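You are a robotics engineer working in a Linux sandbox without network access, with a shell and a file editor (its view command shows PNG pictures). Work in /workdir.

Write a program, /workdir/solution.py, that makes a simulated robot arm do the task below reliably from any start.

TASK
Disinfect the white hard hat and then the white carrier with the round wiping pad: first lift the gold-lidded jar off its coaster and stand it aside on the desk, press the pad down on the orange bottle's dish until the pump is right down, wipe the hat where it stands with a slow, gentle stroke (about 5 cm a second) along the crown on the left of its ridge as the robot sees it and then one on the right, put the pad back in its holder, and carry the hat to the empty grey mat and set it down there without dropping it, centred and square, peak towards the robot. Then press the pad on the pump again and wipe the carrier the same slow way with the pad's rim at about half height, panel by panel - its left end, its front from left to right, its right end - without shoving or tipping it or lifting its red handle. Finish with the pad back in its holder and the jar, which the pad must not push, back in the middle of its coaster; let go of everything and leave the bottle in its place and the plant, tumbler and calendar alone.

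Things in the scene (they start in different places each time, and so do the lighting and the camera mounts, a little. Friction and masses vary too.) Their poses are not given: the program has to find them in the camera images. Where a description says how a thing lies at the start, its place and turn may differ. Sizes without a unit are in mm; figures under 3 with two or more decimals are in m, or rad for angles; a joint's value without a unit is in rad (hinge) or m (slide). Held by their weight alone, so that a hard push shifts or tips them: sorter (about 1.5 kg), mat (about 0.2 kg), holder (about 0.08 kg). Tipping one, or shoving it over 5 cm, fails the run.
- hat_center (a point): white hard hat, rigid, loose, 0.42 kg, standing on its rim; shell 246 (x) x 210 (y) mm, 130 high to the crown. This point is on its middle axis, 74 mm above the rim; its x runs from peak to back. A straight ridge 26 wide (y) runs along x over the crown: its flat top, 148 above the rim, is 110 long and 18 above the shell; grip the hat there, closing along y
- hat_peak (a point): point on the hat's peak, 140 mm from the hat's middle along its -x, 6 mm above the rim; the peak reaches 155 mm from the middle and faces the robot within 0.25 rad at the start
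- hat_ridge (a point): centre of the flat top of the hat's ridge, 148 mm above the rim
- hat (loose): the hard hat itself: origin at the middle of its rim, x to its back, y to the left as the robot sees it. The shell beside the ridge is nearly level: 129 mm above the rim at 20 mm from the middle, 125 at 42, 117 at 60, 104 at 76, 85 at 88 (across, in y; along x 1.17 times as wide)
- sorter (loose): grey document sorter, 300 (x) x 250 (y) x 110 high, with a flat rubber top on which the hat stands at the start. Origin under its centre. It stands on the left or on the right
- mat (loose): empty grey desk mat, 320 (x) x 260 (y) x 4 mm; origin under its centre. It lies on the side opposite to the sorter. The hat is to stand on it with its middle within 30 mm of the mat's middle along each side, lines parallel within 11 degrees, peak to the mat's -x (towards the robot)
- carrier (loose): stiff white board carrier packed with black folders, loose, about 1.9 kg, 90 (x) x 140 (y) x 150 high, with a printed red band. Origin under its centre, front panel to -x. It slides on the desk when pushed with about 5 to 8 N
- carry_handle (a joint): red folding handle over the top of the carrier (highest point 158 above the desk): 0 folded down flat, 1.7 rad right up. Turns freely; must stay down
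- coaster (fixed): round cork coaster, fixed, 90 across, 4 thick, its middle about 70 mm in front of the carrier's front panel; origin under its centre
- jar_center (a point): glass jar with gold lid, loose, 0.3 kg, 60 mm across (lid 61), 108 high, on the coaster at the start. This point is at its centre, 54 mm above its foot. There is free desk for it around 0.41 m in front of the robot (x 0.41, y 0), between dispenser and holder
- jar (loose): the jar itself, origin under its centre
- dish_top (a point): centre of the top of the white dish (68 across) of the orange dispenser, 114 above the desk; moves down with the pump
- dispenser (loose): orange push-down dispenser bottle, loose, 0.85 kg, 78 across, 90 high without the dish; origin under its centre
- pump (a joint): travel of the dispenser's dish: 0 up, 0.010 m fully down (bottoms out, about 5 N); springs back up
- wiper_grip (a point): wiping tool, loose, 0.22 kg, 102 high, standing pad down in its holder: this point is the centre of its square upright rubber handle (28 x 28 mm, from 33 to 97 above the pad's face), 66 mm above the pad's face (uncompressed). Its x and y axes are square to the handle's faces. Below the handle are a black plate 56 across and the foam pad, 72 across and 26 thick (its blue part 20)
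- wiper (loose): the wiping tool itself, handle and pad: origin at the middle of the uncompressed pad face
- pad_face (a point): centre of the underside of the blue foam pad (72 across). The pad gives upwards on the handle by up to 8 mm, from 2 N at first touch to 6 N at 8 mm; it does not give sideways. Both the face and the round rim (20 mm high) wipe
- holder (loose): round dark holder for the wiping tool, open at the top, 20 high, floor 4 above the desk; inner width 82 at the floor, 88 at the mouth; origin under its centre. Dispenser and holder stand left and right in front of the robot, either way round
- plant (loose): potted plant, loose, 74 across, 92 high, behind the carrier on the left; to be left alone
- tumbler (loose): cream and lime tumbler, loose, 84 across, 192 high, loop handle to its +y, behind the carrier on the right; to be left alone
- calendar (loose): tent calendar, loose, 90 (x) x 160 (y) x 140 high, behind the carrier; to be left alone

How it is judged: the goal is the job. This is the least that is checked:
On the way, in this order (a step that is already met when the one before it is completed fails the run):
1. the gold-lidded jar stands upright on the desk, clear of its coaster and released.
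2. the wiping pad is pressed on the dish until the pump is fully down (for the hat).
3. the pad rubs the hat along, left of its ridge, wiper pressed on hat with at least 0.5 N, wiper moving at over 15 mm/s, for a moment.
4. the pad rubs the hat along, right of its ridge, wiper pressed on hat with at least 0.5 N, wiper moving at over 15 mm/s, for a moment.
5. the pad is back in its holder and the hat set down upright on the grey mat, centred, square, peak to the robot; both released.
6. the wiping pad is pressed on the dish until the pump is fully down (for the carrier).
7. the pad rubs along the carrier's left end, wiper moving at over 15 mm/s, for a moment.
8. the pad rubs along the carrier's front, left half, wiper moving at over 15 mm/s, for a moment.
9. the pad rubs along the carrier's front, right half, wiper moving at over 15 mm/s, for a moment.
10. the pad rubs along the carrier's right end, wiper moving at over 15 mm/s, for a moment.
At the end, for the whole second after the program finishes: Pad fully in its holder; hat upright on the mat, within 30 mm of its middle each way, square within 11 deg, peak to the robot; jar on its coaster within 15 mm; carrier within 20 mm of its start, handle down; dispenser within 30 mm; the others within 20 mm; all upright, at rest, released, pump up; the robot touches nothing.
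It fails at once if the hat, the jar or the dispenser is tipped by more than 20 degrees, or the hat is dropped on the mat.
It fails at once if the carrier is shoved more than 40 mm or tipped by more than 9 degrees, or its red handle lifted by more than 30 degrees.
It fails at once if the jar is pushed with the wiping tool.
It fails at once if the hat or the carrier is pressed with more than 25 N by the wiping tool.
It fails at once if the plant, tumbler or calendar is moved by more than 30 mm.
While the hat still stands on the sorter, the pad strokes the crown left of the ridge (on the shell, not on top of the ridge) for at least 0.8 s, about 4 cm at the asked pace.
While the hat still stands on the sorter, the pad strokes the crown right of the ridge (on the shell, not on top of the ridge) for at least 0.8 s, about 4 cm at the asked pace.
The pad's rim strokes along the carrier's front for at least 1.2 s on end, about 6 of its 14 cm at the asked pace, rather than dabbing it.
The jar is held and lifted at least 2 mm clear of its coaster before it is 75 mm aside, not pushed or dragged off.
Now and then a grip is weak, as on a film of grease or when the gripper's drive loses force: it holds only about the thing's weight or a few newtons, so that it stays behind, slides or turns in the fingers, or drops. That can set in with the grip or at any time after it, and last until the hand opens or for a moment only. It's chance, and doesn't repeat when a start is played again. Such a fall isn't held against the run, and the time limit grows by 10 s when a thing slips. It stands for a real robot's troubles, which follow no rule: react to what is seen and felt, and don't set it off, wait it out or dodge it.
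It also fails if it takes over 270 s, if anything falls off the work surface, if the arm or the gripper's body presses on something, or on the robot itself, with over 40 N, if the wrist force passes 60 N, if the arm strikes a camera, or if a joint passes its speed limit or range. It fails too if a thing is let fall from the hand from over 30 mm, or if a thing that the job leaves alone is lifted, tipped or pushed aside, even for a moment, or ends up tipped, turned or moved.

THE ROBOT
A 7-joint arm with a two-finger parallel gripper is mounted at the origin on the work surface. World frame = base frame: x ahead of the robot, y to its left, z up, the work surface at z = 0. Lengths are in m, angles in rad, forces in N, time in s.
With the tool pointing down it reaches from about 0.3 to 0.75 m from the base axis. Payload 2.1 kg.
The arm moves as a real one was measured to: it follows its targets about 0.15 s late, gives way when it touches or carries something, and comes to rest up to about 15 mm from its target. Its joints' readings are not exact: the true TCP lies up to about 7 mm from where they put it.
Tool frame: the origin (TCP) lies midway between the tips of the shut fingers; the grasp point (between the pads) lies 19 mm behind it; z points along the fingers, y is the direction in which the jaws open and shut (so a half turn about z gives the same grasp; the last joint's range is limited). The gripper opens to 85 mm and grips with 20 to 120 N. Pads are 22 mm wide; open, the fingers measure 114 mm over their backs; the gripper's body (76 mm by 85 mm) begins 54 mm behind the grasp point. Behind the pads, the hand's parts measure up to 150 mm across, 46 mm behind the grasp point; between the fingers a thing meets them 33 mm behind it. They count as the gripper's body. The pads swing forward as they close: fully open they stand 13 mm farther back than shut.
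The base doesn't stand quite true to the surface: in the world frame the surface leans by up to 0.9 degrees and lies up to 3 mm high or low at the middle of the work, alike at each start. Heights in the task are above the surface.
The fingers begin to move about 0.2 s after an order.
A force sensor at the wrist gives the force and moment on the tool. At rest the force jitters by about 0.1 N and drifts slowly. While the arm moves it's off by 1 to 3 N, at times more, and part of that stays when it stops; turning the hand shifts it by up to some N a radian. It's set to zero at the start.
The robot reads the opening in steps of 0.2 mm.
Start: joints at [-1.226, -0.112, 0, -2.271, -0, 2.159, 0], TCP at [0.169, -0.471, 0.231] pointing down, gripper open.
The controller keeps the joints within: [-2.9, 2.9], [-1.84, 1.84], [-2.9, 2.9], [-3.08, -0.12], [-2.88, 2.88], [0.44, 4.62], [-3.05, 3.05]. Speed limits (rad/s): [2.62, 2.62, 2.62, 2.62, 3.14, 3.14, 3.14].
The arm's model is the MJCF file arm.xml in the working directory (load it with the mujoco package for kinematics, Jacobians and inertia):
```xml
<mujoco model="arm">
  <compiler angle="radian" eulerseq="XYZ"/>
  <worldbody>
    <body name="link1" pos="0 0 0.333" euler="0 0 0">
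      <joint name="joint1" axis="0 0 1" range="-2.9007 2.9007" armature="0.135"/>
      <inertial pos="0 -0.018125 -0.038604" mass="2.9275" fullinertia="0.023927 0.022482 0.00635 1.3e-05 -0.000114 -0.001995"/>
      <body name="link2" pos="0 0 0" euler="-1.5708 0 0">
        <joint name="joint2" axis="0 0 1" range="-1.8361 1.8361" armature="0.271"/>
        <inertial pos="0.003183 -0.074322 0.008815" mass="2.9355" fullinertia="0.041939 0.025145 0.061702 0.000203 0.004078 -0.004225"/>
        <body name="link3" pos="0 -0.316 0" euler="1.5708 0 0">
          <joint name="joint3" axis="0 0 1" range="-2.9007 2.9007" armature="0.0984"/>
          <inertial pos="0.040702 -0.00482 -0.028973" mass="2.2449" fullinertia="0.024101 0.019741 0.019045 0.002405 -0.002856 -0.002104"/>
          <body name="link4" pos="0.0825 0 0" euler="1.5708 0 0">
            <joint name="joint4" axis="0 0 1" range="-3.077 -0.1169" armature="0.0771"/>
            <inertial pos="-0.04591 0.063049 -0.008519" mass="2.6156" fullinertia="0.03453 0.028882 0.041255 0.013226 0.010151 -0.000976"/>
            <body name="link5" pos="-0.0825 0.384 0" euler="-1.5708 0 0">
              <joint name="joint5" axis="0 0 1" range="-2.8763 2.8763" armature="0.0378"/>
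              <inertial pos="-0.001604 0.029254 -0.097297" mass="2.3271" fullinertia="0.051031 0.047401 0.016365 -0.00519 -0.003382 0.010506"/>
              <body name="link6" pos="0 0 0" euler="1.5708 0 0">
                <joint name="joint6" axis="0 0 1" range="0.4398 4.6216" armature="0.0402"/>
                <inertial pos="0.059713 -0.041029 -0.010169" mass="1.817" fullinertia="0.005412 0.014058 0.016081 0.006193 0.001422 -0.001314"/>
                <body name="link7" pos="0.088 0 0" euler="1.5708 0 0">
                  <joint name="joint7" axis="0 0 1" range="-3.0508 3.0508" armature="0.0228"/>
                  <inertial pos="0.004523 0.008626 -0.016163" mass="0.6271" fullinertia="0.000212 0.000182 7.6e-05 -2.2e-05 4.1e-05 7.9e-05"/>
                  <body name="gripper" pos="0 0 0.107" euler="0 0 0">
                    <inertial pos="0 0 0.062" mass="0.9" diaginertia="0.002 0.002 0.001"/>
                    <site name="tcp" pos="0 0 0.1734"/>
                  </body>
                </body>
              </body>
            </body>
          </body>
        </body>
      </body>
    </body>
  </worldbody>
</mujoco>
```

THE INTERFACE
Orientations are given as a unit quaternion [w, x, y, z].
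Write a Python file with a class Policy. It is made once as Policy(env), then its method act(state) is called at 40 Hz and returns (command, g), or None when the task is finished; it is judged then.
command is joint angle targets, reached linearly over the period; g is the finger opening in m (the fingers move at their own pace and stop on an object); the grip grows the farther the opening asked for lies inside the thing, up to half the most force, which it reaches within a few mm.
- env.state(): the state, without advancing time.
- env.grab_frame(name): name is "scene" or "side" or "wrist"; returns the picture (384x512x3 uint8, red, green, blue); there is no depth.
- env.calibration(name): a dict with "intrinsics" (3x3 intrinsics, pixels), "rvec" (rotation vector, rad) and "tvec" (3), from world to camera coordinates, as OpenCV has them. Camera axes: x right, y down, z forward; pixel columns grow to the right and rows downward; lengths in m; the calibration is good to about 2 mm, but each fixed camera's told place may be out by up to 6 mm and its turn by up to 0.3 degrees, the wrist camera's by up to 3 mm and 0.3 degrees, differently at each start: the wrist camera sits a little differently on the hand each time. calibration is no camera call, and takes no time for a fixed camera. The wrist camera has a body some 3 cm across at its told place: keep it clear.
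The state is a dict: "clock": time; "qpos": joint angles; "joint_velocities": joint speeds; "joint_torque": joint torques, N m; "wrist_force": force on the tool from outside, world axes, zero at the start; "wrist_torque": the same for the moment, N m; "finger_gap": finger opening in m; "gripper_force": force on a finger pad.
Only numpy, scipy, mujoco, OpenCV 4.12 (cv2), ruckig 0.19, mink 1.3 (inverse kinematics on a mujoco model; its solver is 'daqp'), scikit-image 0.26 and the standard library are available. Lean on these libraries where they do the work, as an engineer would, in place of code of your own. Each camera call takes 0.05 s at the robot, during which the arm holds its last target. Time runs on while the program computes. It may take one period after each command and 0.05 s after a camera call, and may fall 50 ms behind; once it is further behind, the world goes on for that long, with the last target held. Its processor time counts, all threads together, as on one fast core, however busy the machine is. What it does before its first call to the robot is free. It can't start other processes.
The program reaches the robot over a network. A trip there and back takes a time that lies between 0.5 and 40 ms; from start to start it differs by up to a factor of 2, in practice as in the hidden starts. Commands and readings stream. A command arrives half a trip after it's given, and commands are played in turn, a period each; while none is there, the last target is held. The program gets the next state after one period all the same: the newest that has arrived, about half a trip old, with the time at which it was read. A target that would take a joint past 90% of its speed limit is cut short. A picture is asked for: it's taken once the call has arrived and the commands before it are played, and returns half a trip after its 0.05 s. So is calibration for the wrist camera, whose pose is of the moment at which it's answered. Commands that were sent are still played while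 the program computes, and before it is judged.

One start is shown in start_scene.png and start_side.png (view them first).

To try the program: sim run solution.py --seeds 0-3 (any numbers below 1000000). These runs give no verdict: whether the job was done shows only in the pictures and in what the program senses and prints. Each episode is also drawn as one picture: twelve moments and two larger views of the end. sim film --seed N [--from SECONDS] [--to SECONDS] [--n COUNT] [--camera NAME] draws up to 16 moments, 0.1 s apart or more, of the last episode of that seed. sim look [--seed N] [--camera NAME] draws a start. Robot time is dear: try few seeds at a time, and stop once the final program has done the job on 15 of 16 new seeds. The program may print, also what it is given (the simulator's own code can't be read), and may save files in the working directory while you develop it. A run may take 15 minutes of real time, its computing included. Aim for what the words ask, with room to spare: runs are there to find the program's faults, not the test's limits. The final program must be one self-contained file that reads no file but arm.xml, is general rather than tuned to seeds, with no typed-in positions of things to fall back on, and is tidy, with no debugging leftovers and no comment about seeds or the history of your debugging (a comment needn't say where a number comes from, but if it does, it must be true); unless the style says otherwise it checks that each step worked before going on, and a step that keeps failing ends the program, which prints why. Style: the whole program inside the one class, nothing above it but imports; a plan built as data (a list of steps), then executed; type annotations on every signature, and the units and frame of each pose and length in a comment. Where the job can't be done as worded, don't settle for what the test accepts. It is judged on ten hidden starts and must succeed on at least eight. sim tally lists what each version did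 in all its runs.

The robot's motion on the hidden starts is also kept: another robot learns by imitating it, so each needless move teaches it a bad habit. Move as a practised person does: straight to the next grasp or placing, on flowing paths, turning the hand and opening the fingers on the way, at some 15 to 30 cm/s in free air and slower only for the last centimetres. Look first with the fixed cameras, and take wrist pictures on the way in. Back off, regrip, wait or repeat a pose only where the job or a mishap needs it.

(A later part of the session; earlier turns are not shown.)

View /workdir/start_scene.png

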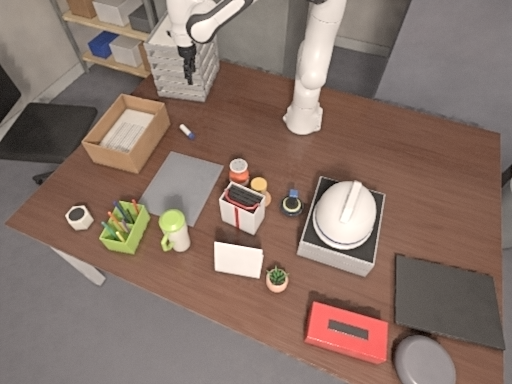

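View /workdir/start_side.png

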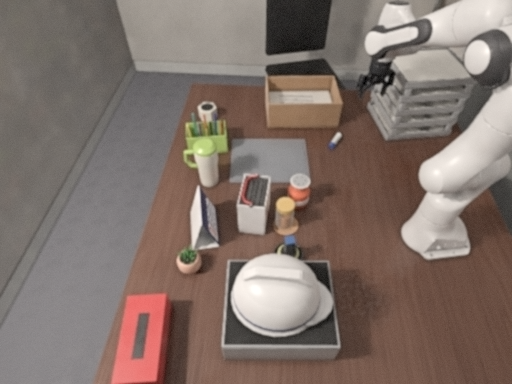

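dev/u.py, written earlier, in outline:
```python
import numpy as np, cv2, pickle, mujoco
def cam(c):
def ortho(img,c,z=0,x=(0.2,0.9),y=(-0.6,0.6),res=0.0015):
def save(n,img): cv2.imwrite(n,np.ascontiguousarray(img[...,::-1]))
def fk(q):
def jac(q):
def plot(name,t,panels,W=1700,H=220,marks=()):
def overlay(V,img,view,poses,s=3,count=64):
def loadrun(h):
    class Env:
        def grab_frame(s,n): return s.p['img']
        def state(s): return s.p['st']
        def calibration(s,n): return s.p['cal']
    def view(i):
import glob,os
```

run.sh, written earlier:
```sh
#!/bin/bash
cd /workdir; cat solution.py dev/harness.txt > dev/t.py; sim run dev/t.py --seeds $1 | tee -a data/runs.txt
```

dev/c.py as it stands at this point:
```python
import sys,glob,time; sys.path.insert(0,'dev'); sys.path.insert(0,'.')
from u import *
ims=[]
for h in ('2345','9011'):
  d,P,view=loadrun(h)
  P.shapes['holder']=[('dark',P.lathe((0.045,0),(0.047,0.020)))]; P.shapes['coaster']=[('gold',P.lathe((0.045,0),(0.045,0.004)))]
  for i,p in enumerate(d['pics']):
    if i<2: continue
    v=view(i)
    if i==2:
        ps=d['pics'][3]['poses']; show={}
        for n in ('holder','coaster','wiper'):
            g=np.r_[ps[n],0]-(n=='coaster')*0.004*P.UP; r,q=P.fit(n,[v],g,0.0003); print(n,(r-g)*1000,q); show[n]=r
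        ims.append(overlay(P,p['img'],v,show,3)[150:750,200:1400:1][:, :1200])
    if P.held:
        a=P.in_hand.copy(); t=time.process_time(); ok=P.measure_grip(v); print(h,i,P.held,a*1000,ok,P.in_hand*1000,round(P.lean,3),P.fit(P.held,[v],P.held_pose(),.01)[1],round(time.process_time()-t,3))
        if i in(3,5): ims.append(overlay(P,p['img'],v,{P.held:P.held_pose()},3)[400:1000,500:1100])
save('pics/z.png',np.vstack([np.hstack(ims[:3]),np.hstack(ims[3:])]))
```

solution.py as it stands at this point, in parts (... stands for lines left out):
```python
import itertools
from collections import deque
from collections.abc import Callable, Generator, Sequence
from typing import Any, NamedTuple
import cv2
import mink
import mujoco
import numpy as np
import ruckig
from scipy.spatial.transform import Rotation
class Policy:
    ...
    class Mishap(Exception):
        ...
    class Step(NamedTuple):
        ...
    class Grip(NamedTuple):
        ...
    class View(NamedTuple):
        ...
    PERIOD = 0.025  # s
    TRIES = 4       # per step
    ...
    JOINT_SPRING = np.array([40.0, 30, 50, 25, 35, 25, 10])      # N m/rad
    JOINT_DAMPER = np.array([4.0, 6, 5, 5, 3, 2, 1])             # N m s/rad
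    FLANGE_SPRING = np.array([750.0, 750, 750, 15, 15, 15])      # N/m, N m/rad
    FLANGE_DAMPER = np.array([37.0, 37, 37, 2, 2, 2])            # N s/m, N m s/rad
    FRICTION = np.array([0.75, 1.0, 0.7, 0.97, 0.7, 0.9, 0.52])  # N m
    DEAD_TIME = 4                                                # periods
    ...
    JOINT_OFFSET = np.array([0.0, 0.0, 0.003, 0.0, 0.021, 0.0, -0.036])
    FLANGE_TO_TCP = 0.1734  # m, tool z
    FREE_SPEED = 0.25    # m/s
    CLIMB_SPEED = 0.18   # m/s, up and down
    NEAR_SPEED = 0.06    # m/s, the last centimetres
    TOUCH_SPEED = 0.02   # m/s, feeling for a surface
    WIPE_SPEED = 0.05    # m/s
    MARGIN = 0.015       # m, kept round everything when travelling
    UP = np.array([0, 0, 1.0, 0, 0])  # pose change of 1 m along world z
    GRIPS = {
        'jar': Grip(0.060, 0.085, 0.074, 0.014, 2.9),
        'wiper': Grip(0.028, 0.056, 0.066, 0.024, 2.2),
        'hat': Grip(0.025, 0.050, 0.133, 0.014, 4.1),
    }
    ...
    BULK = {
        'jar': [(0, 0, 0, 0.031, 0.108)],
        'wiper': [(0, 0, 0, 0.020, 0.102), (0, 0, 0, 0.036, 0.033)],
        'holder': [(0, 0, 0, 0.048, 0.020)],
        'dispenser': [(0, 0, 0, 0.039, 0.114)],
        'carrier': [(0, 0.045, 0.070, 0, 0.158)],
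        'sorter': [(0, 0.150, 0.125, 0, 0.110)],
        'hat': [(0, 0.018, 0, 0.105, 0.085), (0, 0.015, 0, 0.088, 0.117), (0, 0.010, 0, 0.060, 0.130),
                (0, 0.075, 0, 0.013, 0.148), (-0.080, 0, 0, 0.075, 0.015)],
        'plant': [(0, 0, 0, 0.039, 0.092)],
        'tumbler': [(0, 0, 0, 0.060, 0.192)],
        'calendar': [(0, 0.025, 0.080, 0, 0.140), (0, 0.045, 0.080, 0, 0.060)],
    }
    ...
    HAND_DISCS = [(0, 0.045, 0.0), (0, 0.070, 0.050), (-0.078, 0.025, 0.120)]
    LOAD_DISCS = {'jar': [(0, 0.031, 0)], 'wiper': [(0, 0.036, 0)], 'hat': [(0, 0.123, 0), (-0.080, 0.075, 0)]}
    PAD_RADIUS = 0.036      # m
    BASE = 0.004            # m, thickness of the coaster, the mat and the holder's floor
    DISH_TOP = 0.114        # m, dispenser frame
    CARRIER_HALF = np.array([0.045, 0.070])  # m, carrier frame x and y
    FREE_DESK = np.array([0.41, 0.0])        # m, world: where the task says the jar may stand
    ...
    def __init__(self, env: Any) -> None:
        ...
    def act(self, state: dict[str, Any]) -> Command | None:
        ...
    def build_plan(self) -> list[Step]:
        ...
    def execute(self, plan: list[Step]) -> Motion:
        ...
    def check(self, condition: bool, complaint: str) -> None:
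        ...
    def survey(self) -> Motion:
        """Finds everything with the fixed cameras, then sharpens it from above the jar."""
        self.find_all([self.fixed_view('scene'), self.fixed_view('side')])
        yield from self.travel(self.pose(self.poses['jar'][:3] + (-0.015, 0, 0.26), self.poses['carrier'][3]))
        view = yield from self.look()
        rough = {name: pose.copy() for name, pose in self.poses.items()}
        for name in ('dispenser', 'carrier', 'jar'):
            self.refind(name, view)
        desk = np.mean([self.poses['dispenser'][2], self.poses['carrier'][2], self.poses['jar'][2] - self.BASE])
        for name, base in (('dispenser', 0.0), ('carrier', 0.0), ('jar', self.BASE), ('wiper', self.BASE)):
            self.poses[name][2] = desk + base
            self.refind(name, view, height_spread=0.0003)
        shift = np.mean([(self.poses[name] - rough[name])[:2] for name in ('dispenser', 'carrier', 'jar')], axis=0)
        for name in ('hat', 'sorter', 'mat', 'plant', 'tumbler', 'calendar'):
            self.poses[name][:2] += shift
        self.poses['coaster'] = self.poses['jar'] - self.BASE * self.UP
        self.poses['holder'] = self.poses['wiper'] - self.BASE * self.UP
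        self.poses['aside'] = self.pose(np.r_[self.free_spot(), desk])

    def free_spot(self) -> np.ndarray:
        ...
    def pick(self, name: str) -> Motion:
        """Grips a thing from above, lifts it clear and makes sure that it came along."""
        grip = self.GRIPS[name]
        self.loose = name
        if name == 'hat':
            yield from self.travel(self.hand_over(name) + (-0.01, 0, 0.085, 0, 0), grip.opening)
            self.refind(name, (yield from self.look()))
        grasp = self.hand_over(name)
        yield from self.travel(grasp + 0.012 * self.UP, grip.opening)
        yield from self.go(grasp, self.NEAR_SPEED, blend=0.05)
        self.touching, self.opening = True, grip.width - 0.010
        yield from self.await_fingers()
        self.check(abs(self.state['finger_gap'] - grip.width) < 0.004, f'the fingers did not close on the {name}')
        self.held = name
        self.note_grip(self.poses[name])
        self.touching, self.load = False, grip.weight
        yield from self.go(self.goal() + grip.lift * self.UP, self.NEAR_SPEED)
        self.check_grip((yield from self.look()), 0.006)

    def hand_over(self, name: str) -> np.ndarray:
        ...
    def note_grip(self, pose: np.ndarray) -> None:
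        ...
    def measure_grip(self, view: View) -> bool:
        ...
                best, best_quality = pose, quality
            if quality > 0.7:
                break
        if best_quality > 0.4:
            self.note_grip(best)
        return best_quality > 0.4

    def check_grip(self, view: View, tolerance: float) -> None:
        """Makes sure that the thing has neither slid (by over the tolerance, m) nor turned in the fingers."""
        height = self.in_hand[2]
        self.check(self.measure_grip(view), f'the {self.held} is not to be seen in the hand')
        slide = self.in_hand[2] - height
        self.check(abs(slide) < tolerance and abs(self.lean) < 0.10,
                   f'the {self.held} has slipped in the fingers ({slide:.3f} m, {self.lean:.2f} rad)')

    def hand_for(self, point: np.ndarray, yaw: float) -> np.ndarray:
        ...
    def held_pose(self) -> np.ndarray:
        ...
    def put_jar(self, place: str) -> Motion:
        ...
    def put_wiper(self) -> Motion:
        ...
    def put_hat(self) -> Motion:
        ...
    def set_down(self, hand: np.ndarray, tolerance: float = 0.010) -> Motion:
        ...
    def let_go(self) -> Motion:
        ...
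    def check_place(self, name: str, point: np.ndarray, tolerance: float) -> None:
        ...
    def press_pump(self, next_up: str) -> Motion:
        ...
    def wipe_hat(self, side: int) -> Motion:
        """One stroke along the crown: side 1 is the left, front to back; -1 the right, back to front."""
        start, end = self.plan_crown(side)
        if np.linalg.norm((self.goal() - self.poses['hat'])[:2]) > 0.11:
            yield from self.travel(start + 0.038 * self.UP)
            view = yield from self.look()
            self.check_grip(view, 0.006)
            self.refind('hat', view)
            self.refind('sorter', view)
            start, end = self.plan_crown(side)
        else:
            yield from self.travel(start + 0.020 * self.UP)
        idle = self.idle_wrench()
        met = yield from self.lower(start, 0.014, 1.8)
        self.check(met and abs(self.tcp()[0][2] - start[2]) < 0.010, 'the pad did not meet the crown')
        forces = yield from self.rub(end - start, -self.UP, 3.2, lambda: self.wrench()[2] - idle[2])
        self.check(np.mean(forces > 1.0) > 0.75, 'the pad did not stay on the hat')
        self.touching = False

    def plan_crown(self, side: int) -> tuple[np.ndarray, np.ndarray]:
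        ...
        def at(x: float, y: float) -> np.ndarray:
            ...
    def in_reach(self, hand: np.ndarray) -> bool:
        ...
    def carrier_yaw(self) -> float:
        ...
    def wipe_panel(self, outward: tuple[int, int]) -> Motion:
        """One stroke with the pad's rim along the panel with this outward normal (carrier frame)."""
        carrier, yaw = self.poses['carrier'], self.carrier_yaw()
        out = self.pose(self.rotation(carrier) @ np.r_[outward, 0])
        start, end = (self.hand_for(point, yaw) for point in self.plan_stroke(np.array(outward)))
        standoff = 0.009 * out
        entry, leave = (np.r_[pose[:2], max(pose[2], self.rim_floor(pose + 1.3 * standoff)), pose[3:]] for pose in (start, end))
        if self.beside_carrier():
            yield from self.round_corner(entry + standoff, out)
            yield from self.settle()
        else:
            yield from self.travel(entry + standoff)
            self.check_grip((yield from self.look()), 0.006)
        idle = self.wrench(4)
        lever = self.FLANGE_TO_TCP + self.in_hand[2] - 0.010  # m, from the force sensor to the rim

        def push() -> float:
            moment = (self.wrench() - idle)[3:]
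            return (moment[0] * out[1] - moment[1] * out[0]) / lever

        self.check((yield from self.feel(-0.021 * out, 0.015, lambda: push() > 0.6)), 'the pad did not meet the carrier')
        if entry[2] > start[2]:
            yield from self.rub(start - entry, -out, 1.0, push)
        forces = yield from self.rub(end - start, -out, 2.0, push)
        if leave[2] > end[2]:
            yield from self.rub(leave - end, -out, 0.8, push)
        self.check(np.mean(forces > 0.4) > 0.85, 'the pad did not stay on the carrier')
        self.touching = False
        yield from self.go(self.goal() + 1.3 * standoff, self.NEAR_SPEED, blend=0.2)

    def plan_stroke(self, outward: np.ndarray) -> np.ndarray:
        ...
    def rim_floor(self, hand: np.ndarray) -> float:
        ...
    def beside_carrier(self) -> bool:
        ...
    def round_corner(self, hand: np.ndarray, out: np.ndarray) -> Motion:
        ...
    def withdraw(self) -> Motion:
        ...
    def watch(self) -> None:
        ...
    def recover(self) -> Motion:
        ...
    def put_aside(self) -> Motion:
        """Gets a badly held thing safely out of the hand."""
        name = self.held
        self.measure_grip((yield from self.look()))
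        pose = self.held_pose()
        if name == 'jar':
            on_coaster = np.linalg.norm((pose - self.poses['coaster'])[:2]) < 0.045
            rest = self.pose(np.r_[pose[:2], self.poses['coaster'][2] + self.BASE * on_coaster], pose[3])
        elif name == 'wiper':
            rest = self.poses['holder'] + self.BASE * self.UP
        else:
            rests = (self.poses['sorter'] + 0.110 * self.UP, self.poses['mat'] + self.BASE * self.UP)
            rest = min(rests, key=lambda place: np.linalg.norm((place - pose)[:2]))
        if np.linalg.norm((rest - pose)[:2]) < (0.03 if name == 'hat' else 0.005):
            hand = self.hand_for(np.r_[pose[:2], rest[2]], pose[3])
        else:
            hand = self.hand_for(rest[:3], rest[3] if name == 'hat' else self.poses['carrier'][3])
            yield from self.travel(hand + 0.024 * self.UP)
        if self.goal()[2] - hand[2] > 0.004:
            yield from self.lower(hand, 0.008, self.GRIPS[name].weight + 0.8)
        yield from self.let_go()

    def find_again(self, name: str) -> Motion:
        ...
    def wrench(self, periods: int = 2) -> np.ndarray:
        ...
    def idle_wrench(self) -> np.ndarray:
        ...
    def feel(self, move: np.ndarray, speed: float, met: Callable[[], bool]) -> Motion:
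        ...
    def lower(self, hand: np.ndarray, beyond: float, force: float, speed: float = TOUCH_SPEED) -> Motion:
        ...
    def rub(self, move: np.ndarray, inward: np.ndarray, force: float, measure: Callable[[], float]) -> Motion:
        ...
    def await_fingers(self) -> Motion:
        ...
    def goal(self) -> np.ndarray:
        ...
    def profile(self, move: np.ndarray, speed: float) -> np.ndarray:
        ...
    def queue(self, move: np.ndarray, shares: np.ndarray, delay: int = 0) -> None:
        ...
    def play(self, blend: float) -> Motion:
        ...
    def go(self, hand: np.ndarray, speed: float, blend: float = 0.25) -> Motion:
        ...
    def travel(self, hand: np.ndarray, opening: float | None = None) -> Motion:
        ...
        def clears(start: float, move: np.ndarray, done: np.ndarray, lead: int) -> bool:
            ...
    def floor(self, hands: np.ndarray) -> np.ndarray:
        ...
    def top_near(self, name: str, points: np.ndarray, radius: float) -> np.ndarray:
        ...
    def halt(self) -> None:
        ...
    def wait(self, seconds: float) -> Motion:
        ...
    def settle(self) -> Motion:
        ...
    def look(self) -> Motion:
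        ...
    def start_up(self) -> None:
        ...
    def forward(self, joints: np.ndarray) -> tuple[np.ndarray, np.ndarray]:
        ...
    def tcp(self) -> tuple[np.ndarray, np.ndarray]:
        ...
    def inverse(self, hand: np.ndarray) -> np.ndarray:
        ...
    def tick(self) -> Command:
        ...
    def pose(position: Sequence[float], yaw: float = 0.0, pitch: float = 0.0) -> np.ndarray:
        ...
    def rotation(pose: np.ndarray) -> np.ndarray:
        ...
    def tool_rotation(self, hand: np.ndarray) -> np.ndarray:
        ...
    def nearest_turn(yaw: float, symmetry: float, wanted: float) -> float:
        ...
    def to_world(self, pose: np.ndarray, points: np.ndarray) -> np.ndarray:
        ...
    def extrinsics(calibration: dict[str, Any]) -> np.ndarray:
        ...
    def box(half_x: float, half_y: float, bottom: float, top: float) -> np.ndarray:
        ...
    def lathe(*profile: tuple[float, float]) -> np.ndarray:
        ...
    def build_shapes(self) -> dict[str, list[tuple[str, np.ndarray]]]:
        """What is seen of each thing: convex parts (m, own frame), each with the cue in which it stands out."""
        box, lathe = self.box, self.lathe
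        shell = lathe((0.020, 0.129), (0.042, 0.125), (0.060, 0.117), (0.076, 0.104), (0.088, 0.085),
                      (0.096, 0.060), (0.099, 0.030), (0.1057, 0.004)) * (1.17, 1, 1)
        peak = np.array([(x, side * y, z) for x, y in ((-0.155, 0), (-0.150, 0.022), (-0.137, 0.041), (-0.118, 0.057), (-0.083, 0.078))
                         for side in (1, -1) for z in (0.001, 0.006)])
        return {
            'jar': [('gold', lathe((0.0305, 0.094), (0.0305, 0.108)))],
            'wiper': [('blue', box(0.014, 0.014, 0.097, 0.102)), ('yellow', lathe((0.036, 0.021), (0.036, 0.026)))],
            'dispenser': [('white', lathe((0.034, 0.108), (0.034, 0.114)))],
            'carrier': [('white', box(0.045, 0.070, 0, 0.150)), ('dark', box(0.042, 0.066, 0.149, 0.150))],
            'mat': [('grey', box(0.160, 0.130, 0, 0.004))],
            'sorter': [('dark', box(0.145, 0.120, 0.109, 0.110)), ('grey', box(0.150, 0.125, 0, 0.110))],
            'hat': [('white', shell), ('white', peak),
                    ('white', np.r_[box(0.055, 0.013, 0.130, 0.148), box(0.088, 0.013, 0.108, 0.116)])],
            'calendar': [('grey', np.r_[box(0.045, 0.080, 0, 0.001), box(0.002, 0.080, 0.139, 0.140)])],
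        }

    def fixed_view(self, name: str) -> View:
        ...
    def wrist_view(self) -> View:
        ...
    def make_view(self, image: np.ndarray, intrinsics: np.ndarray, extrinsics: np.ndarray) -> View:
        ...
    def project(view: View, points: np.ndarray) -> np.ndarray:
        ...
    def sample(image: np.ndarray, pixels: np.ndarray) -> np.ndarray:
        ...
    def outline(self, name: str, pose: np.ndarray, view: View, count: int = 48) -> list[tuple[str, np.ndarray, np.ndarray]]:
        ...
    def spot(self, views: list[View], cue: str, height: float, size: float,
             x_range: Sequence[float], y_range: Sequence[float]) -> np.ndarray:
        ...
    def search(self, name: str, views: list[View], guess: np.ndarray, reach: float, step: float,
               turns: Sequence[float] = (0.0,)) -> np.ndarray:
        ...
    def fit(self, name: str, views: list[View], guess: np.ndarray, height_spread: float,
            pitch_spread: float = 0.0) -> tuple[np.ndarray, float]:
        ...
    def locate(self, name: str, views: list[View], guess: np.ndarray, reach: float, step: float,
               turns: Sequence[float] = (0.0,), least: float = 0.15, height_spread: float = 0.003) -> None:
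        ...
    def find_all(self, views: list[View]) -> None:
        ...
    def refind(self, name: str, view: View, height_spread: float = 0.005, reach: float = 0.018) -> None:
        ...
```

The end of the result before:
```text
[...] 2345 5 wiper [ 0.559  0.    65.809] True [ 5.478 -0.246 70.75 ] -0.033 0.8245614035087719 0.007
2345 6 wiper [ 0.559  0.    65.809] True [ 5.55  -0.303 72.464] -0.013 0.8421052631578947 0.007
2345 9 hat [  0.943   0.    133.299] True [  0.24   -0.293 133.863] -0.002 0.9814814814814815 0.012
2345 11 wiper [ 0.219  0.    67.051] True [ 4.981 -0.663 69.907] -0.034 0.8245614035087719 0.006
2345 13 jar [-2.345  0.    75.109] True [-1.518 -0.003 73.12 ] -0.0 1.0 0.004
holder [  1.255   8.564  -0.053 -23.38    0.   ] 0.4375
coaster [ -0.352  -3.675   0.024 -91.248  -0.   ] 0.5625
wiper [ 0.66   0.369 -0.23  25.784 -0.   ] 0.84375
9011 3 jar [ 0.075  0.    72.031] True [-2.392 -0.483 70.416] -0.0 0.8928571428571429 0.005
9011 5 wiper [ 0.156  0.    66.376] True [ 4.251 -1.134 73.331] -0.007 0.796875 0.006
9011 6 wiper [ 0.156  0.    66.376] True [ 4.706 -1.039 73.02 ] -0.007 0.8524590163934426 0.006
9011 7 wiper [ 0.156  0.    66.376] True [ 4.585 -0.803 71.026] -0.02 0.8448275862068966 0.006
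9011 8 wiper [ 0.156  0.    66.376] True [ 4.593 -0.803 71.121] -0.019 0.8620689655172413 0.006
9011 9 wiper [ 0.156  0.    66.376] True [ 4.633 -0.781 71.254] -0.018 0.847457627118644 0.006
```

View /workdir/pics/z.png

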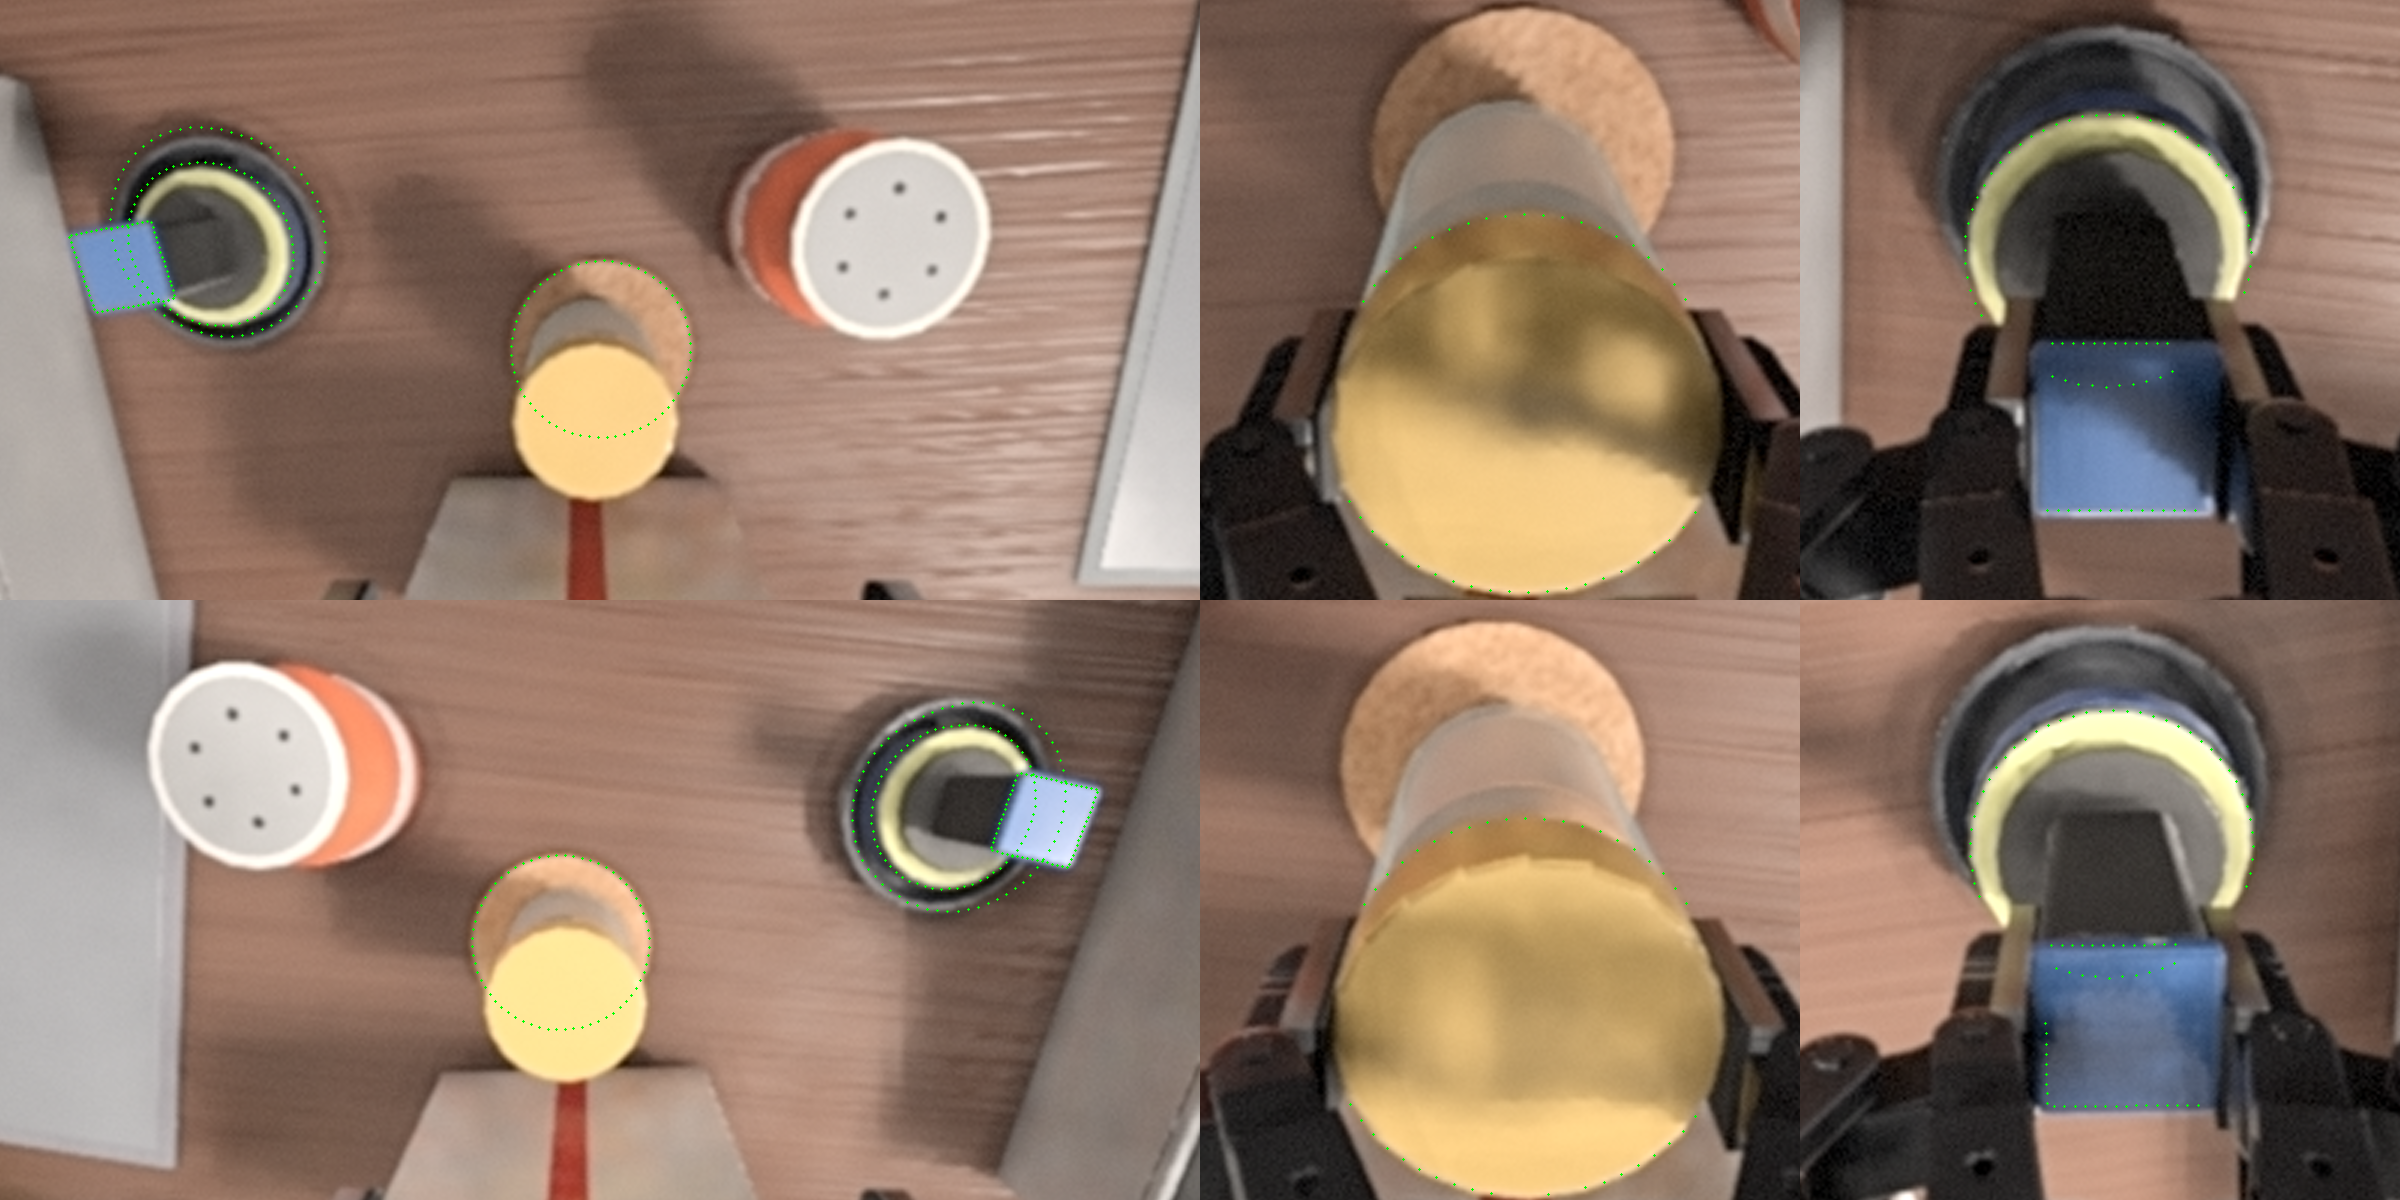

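```bash
cd /workdir; sed -i "s/^            'orange':/            'cork': 0.7 * (red + green - 2 * blue),\n            'orange':/" solution.py; cat > dev/c.py <<'E'
import sys,glob,time; sys.path.insert(0,'dev'); sys.path.insert(0,'.')
from u import *
ims=[]
for h in ('2345','9011'):
  d,P,view=loadrun(h)
  P.shapes['holder']=[('grey',P.lathe((0.044,0),(0.0465,0.020)))]; P.shapes['coaster']=[('cork',P.lathe((0.045,0),(0.045,0.004)))]
  for i in (2,3,5,6):
    v=view(i); ps=d['pics'][3]['poses']; show={}
    for n in ('holder','coaster'):
        g=np.r_[ps[n],0]-(n=='coaster')*0.004*P.UP; r,q=P.fit(n,[v],P.search(n,[v],g,.012,.002),0.0003); print(h,i,n,(r-g)[:3]*1000,round(q,2)); show[n]=r
    ims.append(cv2.resize(overlay(P,d['pics'][i]['img'],v,show,2),(600,450)))
  for r in (0.033,0.034,0.035):
   for c,z0 in ((0.014,0.097),(0.0145,0.097)):
    P.shapes['wiper']=[('blue',P.box(c,c,z0,.102)),('yellow',P.lathe((r,.021),(r,.026)))]; o=[]
    for i in (5,6):
        v=view(i); a=P.in_hand.copy(); P.measure_grip(v); o+=[*((P.in_hand-a)*1000),P.lean]
    v=view(2); g=np.r_[d['pics'][3]['poses']['wiper'],0]; print(r,c,np.array(o),(P.fit('wiper',[v],g,.01)[0]-g)*1000)
save('pics/z.png',np.vstack([np.hstack(ims[:4]),np.hstack(ims[4:])]))
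E
python dev/c.py
```

View /workdir/pics/z.png

```text
2345 2 holder [ 0.888 -1.609  0.278] 0.85
2345 2 coaster [-3.285  5.498  0.018] 0.73
2345 3 holder [ 0.801 -0.632  0.246] 0.81
2345 3 coaster [-4.209  6.614  0.034] 0.65
2345 5 holder [-1.851 -1.319  0.333] 0.72
2345 5 coaster [-3.014  7.541 -0.413] 1.0
2345 6 holder [ 1.089 -2.018  0.227] 1.0
2345 6 coaster [-2.481  5.77  -0.126] 1.0
0.033 0.014 [-0.148  0.025  1.02  -0.012  0.088  0.082  0.714 -0.012] [ 0.123  0.349  0.842  6.64  -0.   ]
0.033 0.0145 [-0.118 -0.093  3.81   0.009  0.125  0.076  3.269  0.006] [ 0.473 -0.516 -1.063 10.099 -0.   ]
0.034 0.014 [ 1.546 -0.018  2.468 -0.018  1.655 -0.078  2.762 -0.011] [ 0.606 -2.061 -3.412  3.466 -0.   ]
0.034 0.0145 [ 1.558 -0.005  4.466 -0.004  1.752 -0.102  4.32  -0.002] [ 0.87  -2.814 -5.025 11.549 -0.   ]
0.035 0.014 [ 3.268 -0.118  4.082 -0.023  3.28  -0.218  5.36  -0.006] [  1.238  -4.786  -8.39  -12.348  -0.   ]
0.035 0.0145 [ 3.261 -0.195  6.331 -0.007  3.324 -0.241  6.951  0.003] [ 1.429 -5.514 -9.95   9.189 -0.   ]
9011 2 holder [0.635 0.692 0.263] 0.85
9011 2 coaster [-0.36  -3.783  0.031] 0.73
9011 3 holder [ 2.878  9.08  -0.054] 0.76
9011 3 coaster [-0.863 -3.602  0.079] 0.65
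9011 5 holder [-2.806 -0.536  0.306] 0.75
9011 5 coaster [-1.311 -4.94   0.039] 1.0
9011 6 holder [-0.572 -0.087  0.04 ] 1.0
9011 6 coaster [-1.78  -1.425 -0.114] 1.0
0.033 0.014 [-0.844 -0.35   3.752  0.02  -0.478 -0.473  3.34   0.02 ] [ 0.158 -1.046  2.405  7.167 -0.   ]
0.033 0.0145 [-0.795 -0.322  6.255  0.039 -0.443 -0.633  5.946  0.039] [ 0.342 -0.482  1.572 20.741 -0.   ]
0.034 0.014 [ 0.673 -0.704  4.271  0.008  1.157 -0.818  4.1    0.009] [ 0.351  1.495 -2.07  14.831 -0.   ]
0.034 0.0145 [ 0.758 -0.575  6.884  0.027  1.122 -0.756  6.626  0.028] [ 0.434  2.236 -3.326 21.188 -0.   ]
0.035 0.014 [ 2.356 -0.952  5.425 -0.     2.781 -1.043  5.591  0.003] [ 0.669  4.363 -7.149 10.499 -0.   ]
0.035 0.0145 [ 2.369 -0.96   7.605  0.015  2.827 -1.082  7.626  0.017] [ 0.617  5.184 -8.744 21.303 -0.   ]
```

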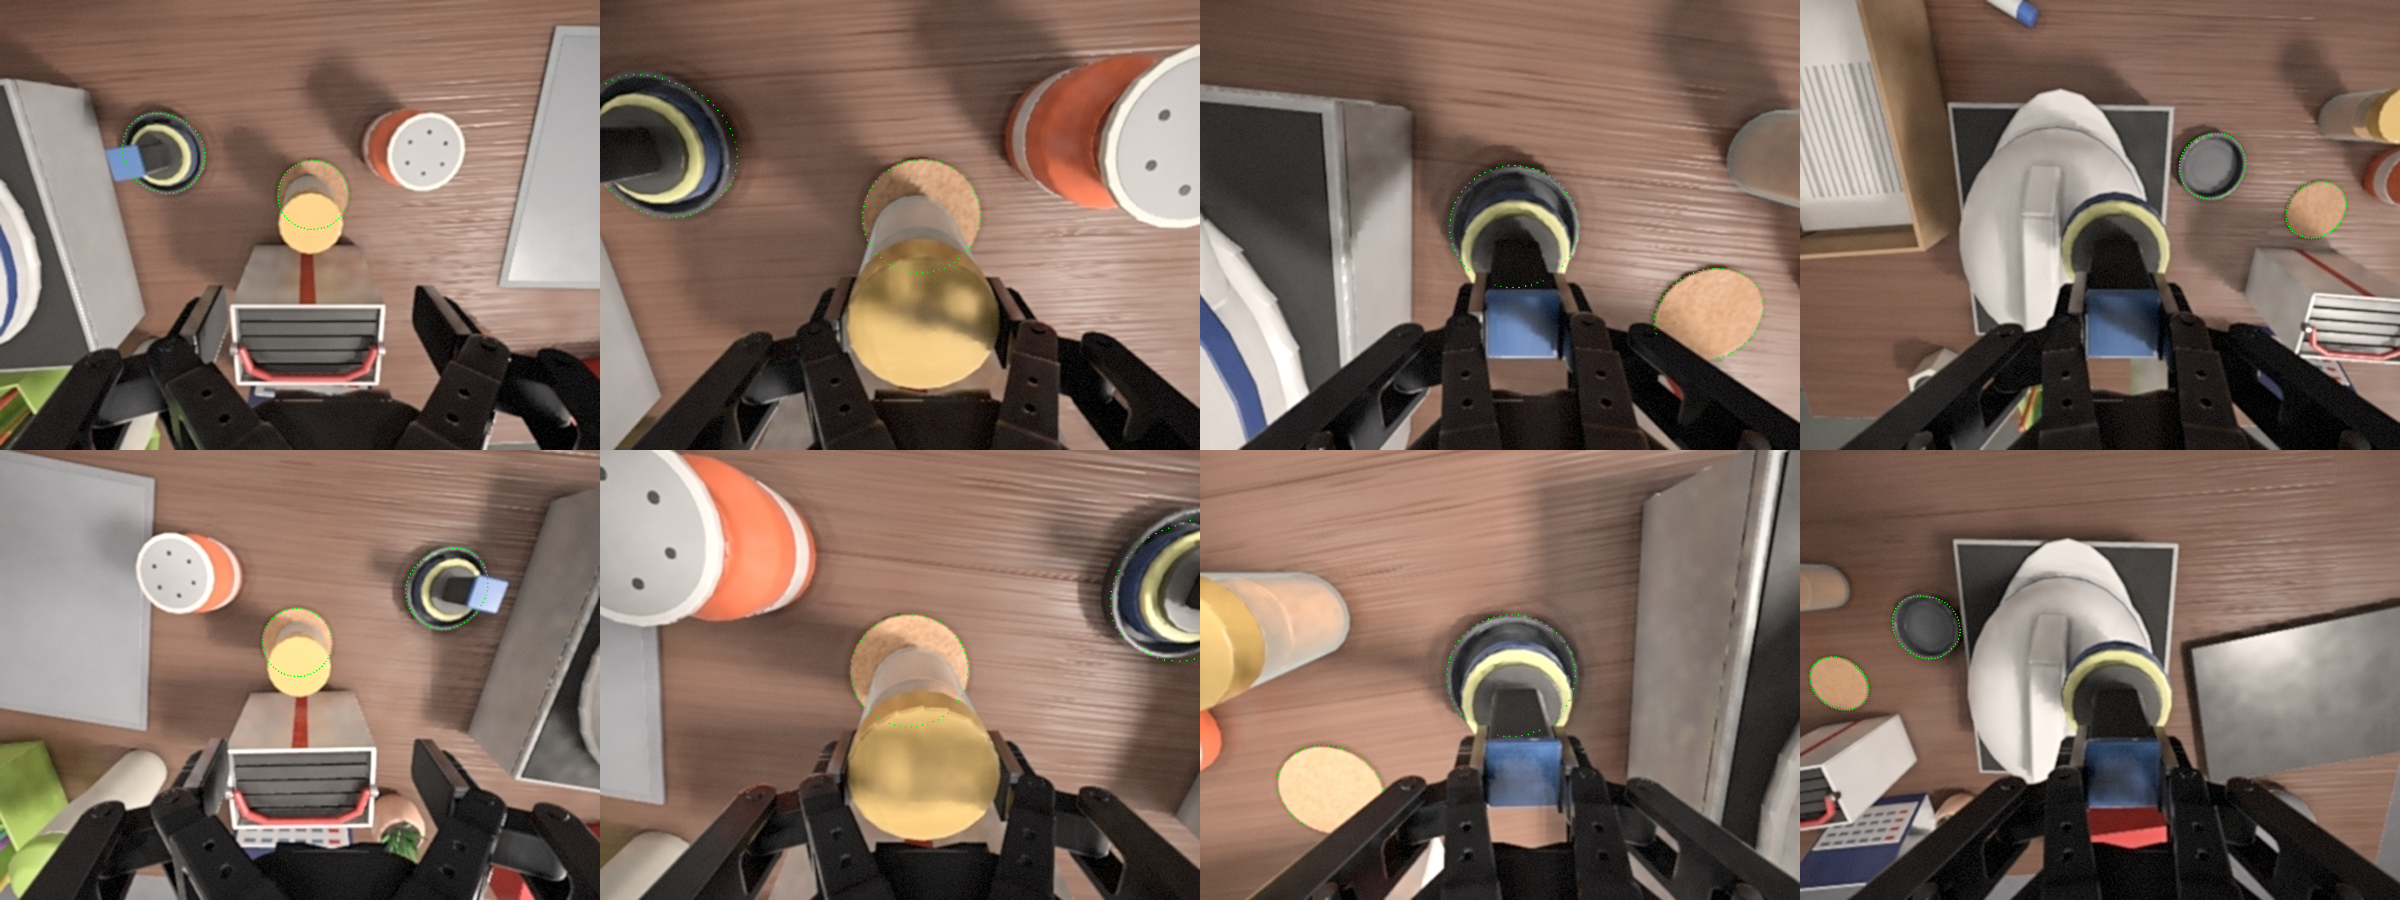

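```bash
cd /workdir; python - <<'E'
s=open('solution.py').read()
def rep(a,b):
    global s
    assert s.count(a)>=1,a
    s=s.replace(a,b)
rep("box(0.014, 0.014, 0.097, 0.102)), ('yellow', lathe((0.036, 0.021), (0.036, 0.026)))],","""box(0.0138, 0.0138, 0.097, 0.102)), ('yellow', lathe((0.033, 0.021), (0.033, 0.026)))],
            'holder': [('grey', lathe((0.043, 0), (0.0455, 0.020)))],
            'coaster': [('cork', lathe((0.045, 0), (0.045, 0.004)))],""")
rep("""        self.poses['coaster'] = self.poses['jar'] - self.BASE * self.UP
        self.poses['holder'] = self.poses['wiper'] - self.BASE * self.UP
""","""        for name, occupant in (('coaster', 'jar'), ('holder', 'wiper')):
            self.poses[name] = self.pose(np.r_[self.poses[occupant][:2], desk])
            self.sharpen(name, view, 0.008)
""")
rep("            self.refind('sorter', view)\n","            self.sharpen('sorter', view, 0.012, 0.004)\n")
s+='''
    def sharpen(self, name: str, view: View, limit: float, height_spread: float = 0.0003) -> None:
        """Improves a pose that is already usable, if the picture shows the thing clearly within a limit (m) of it."""
        guess = self.poses[name]
        pose, quality = self.fit(name, [view], self.search(name, [view], guess, limit, limit / 4), height_spread)
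        if quality > 0.45 and np.linalg.norm((pose - guess)[:2]) < 1.3 * limit:
            self.poses[name] = pose
'''
rep("""        slide = self.in_hand[2] - height
""","""        slide = self.in_hand[2] - height
        if abs(slide) < 0.0045:  # within what the picture can tell
            self.in_hand[2] = height
""")
rep("def check_grip(self, view: View, tolerance: float)","def check_grip(self, view: View)")
rep("has neither slid (by over the tolerance, m) nor turned","has neither slid nor turned")
rep("abs(slide) < tolerance and","abs(slide) < 0.007 and")
rep("self.look()), 0.006)","self.look()))"); rep("check_grip(view, 0.006)","check_grip(view)")
open('solution.py','w').write(s)
E
dev/run.sh 0-2
```

```text
seed 0: ran (87.58 s, 0.23 s of it while the program computed)
  peaks (forces smoothed over 0.04 s; joint_speed as a share of its limit): {'wrist_N': 15.9, 'joint_speed': 0.45}
  printed:
    log 7912_15930
    23.3 s, wipe the hat right of its ridge: the pad did not meet the crown
    79.1 s, put the jar back on its coaster: the jar has slipped in the fingers (-0.015 m, -0.20 rad)
    83.4 s, put the jar back on its coaster: the jar has slipped in the fingers (-0.020 m, -0.45 rad)
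    86.0 s, put the jar back on its coaster: the jar is not to be seen
    86.3 s, put the jar back on its coaster: the jar is not to be seen
    Giving up: could not put the jar back on its coaster.
seed 1: ran (72.19 s, 0.12 s of it while the program computed)
  peaks (forces smoothed over 0.04 s; joint_speed as a share of its limit): {'wrist_N': 11.39, 'joint_speed': 0.41}
  printed:
    log 4823_15930
seed 2: ran (72.77 s, 0.12 s of it while the program computed)
  peaks (forces smoothed over 0.04 s; joint_speed as a share of its limit): {'wrist_N': 10.39, 'joint_speed': 0.47}
  printed:
    log 9011_15930
seed 0 drawn, picture: /workdir/pics/film_23_0.png
seed 1 drawn, picture: /workdir/pics/film_23_1.png
seed 2 drawn, picture: /workdir/pics/film_23_2.png
3 run
```

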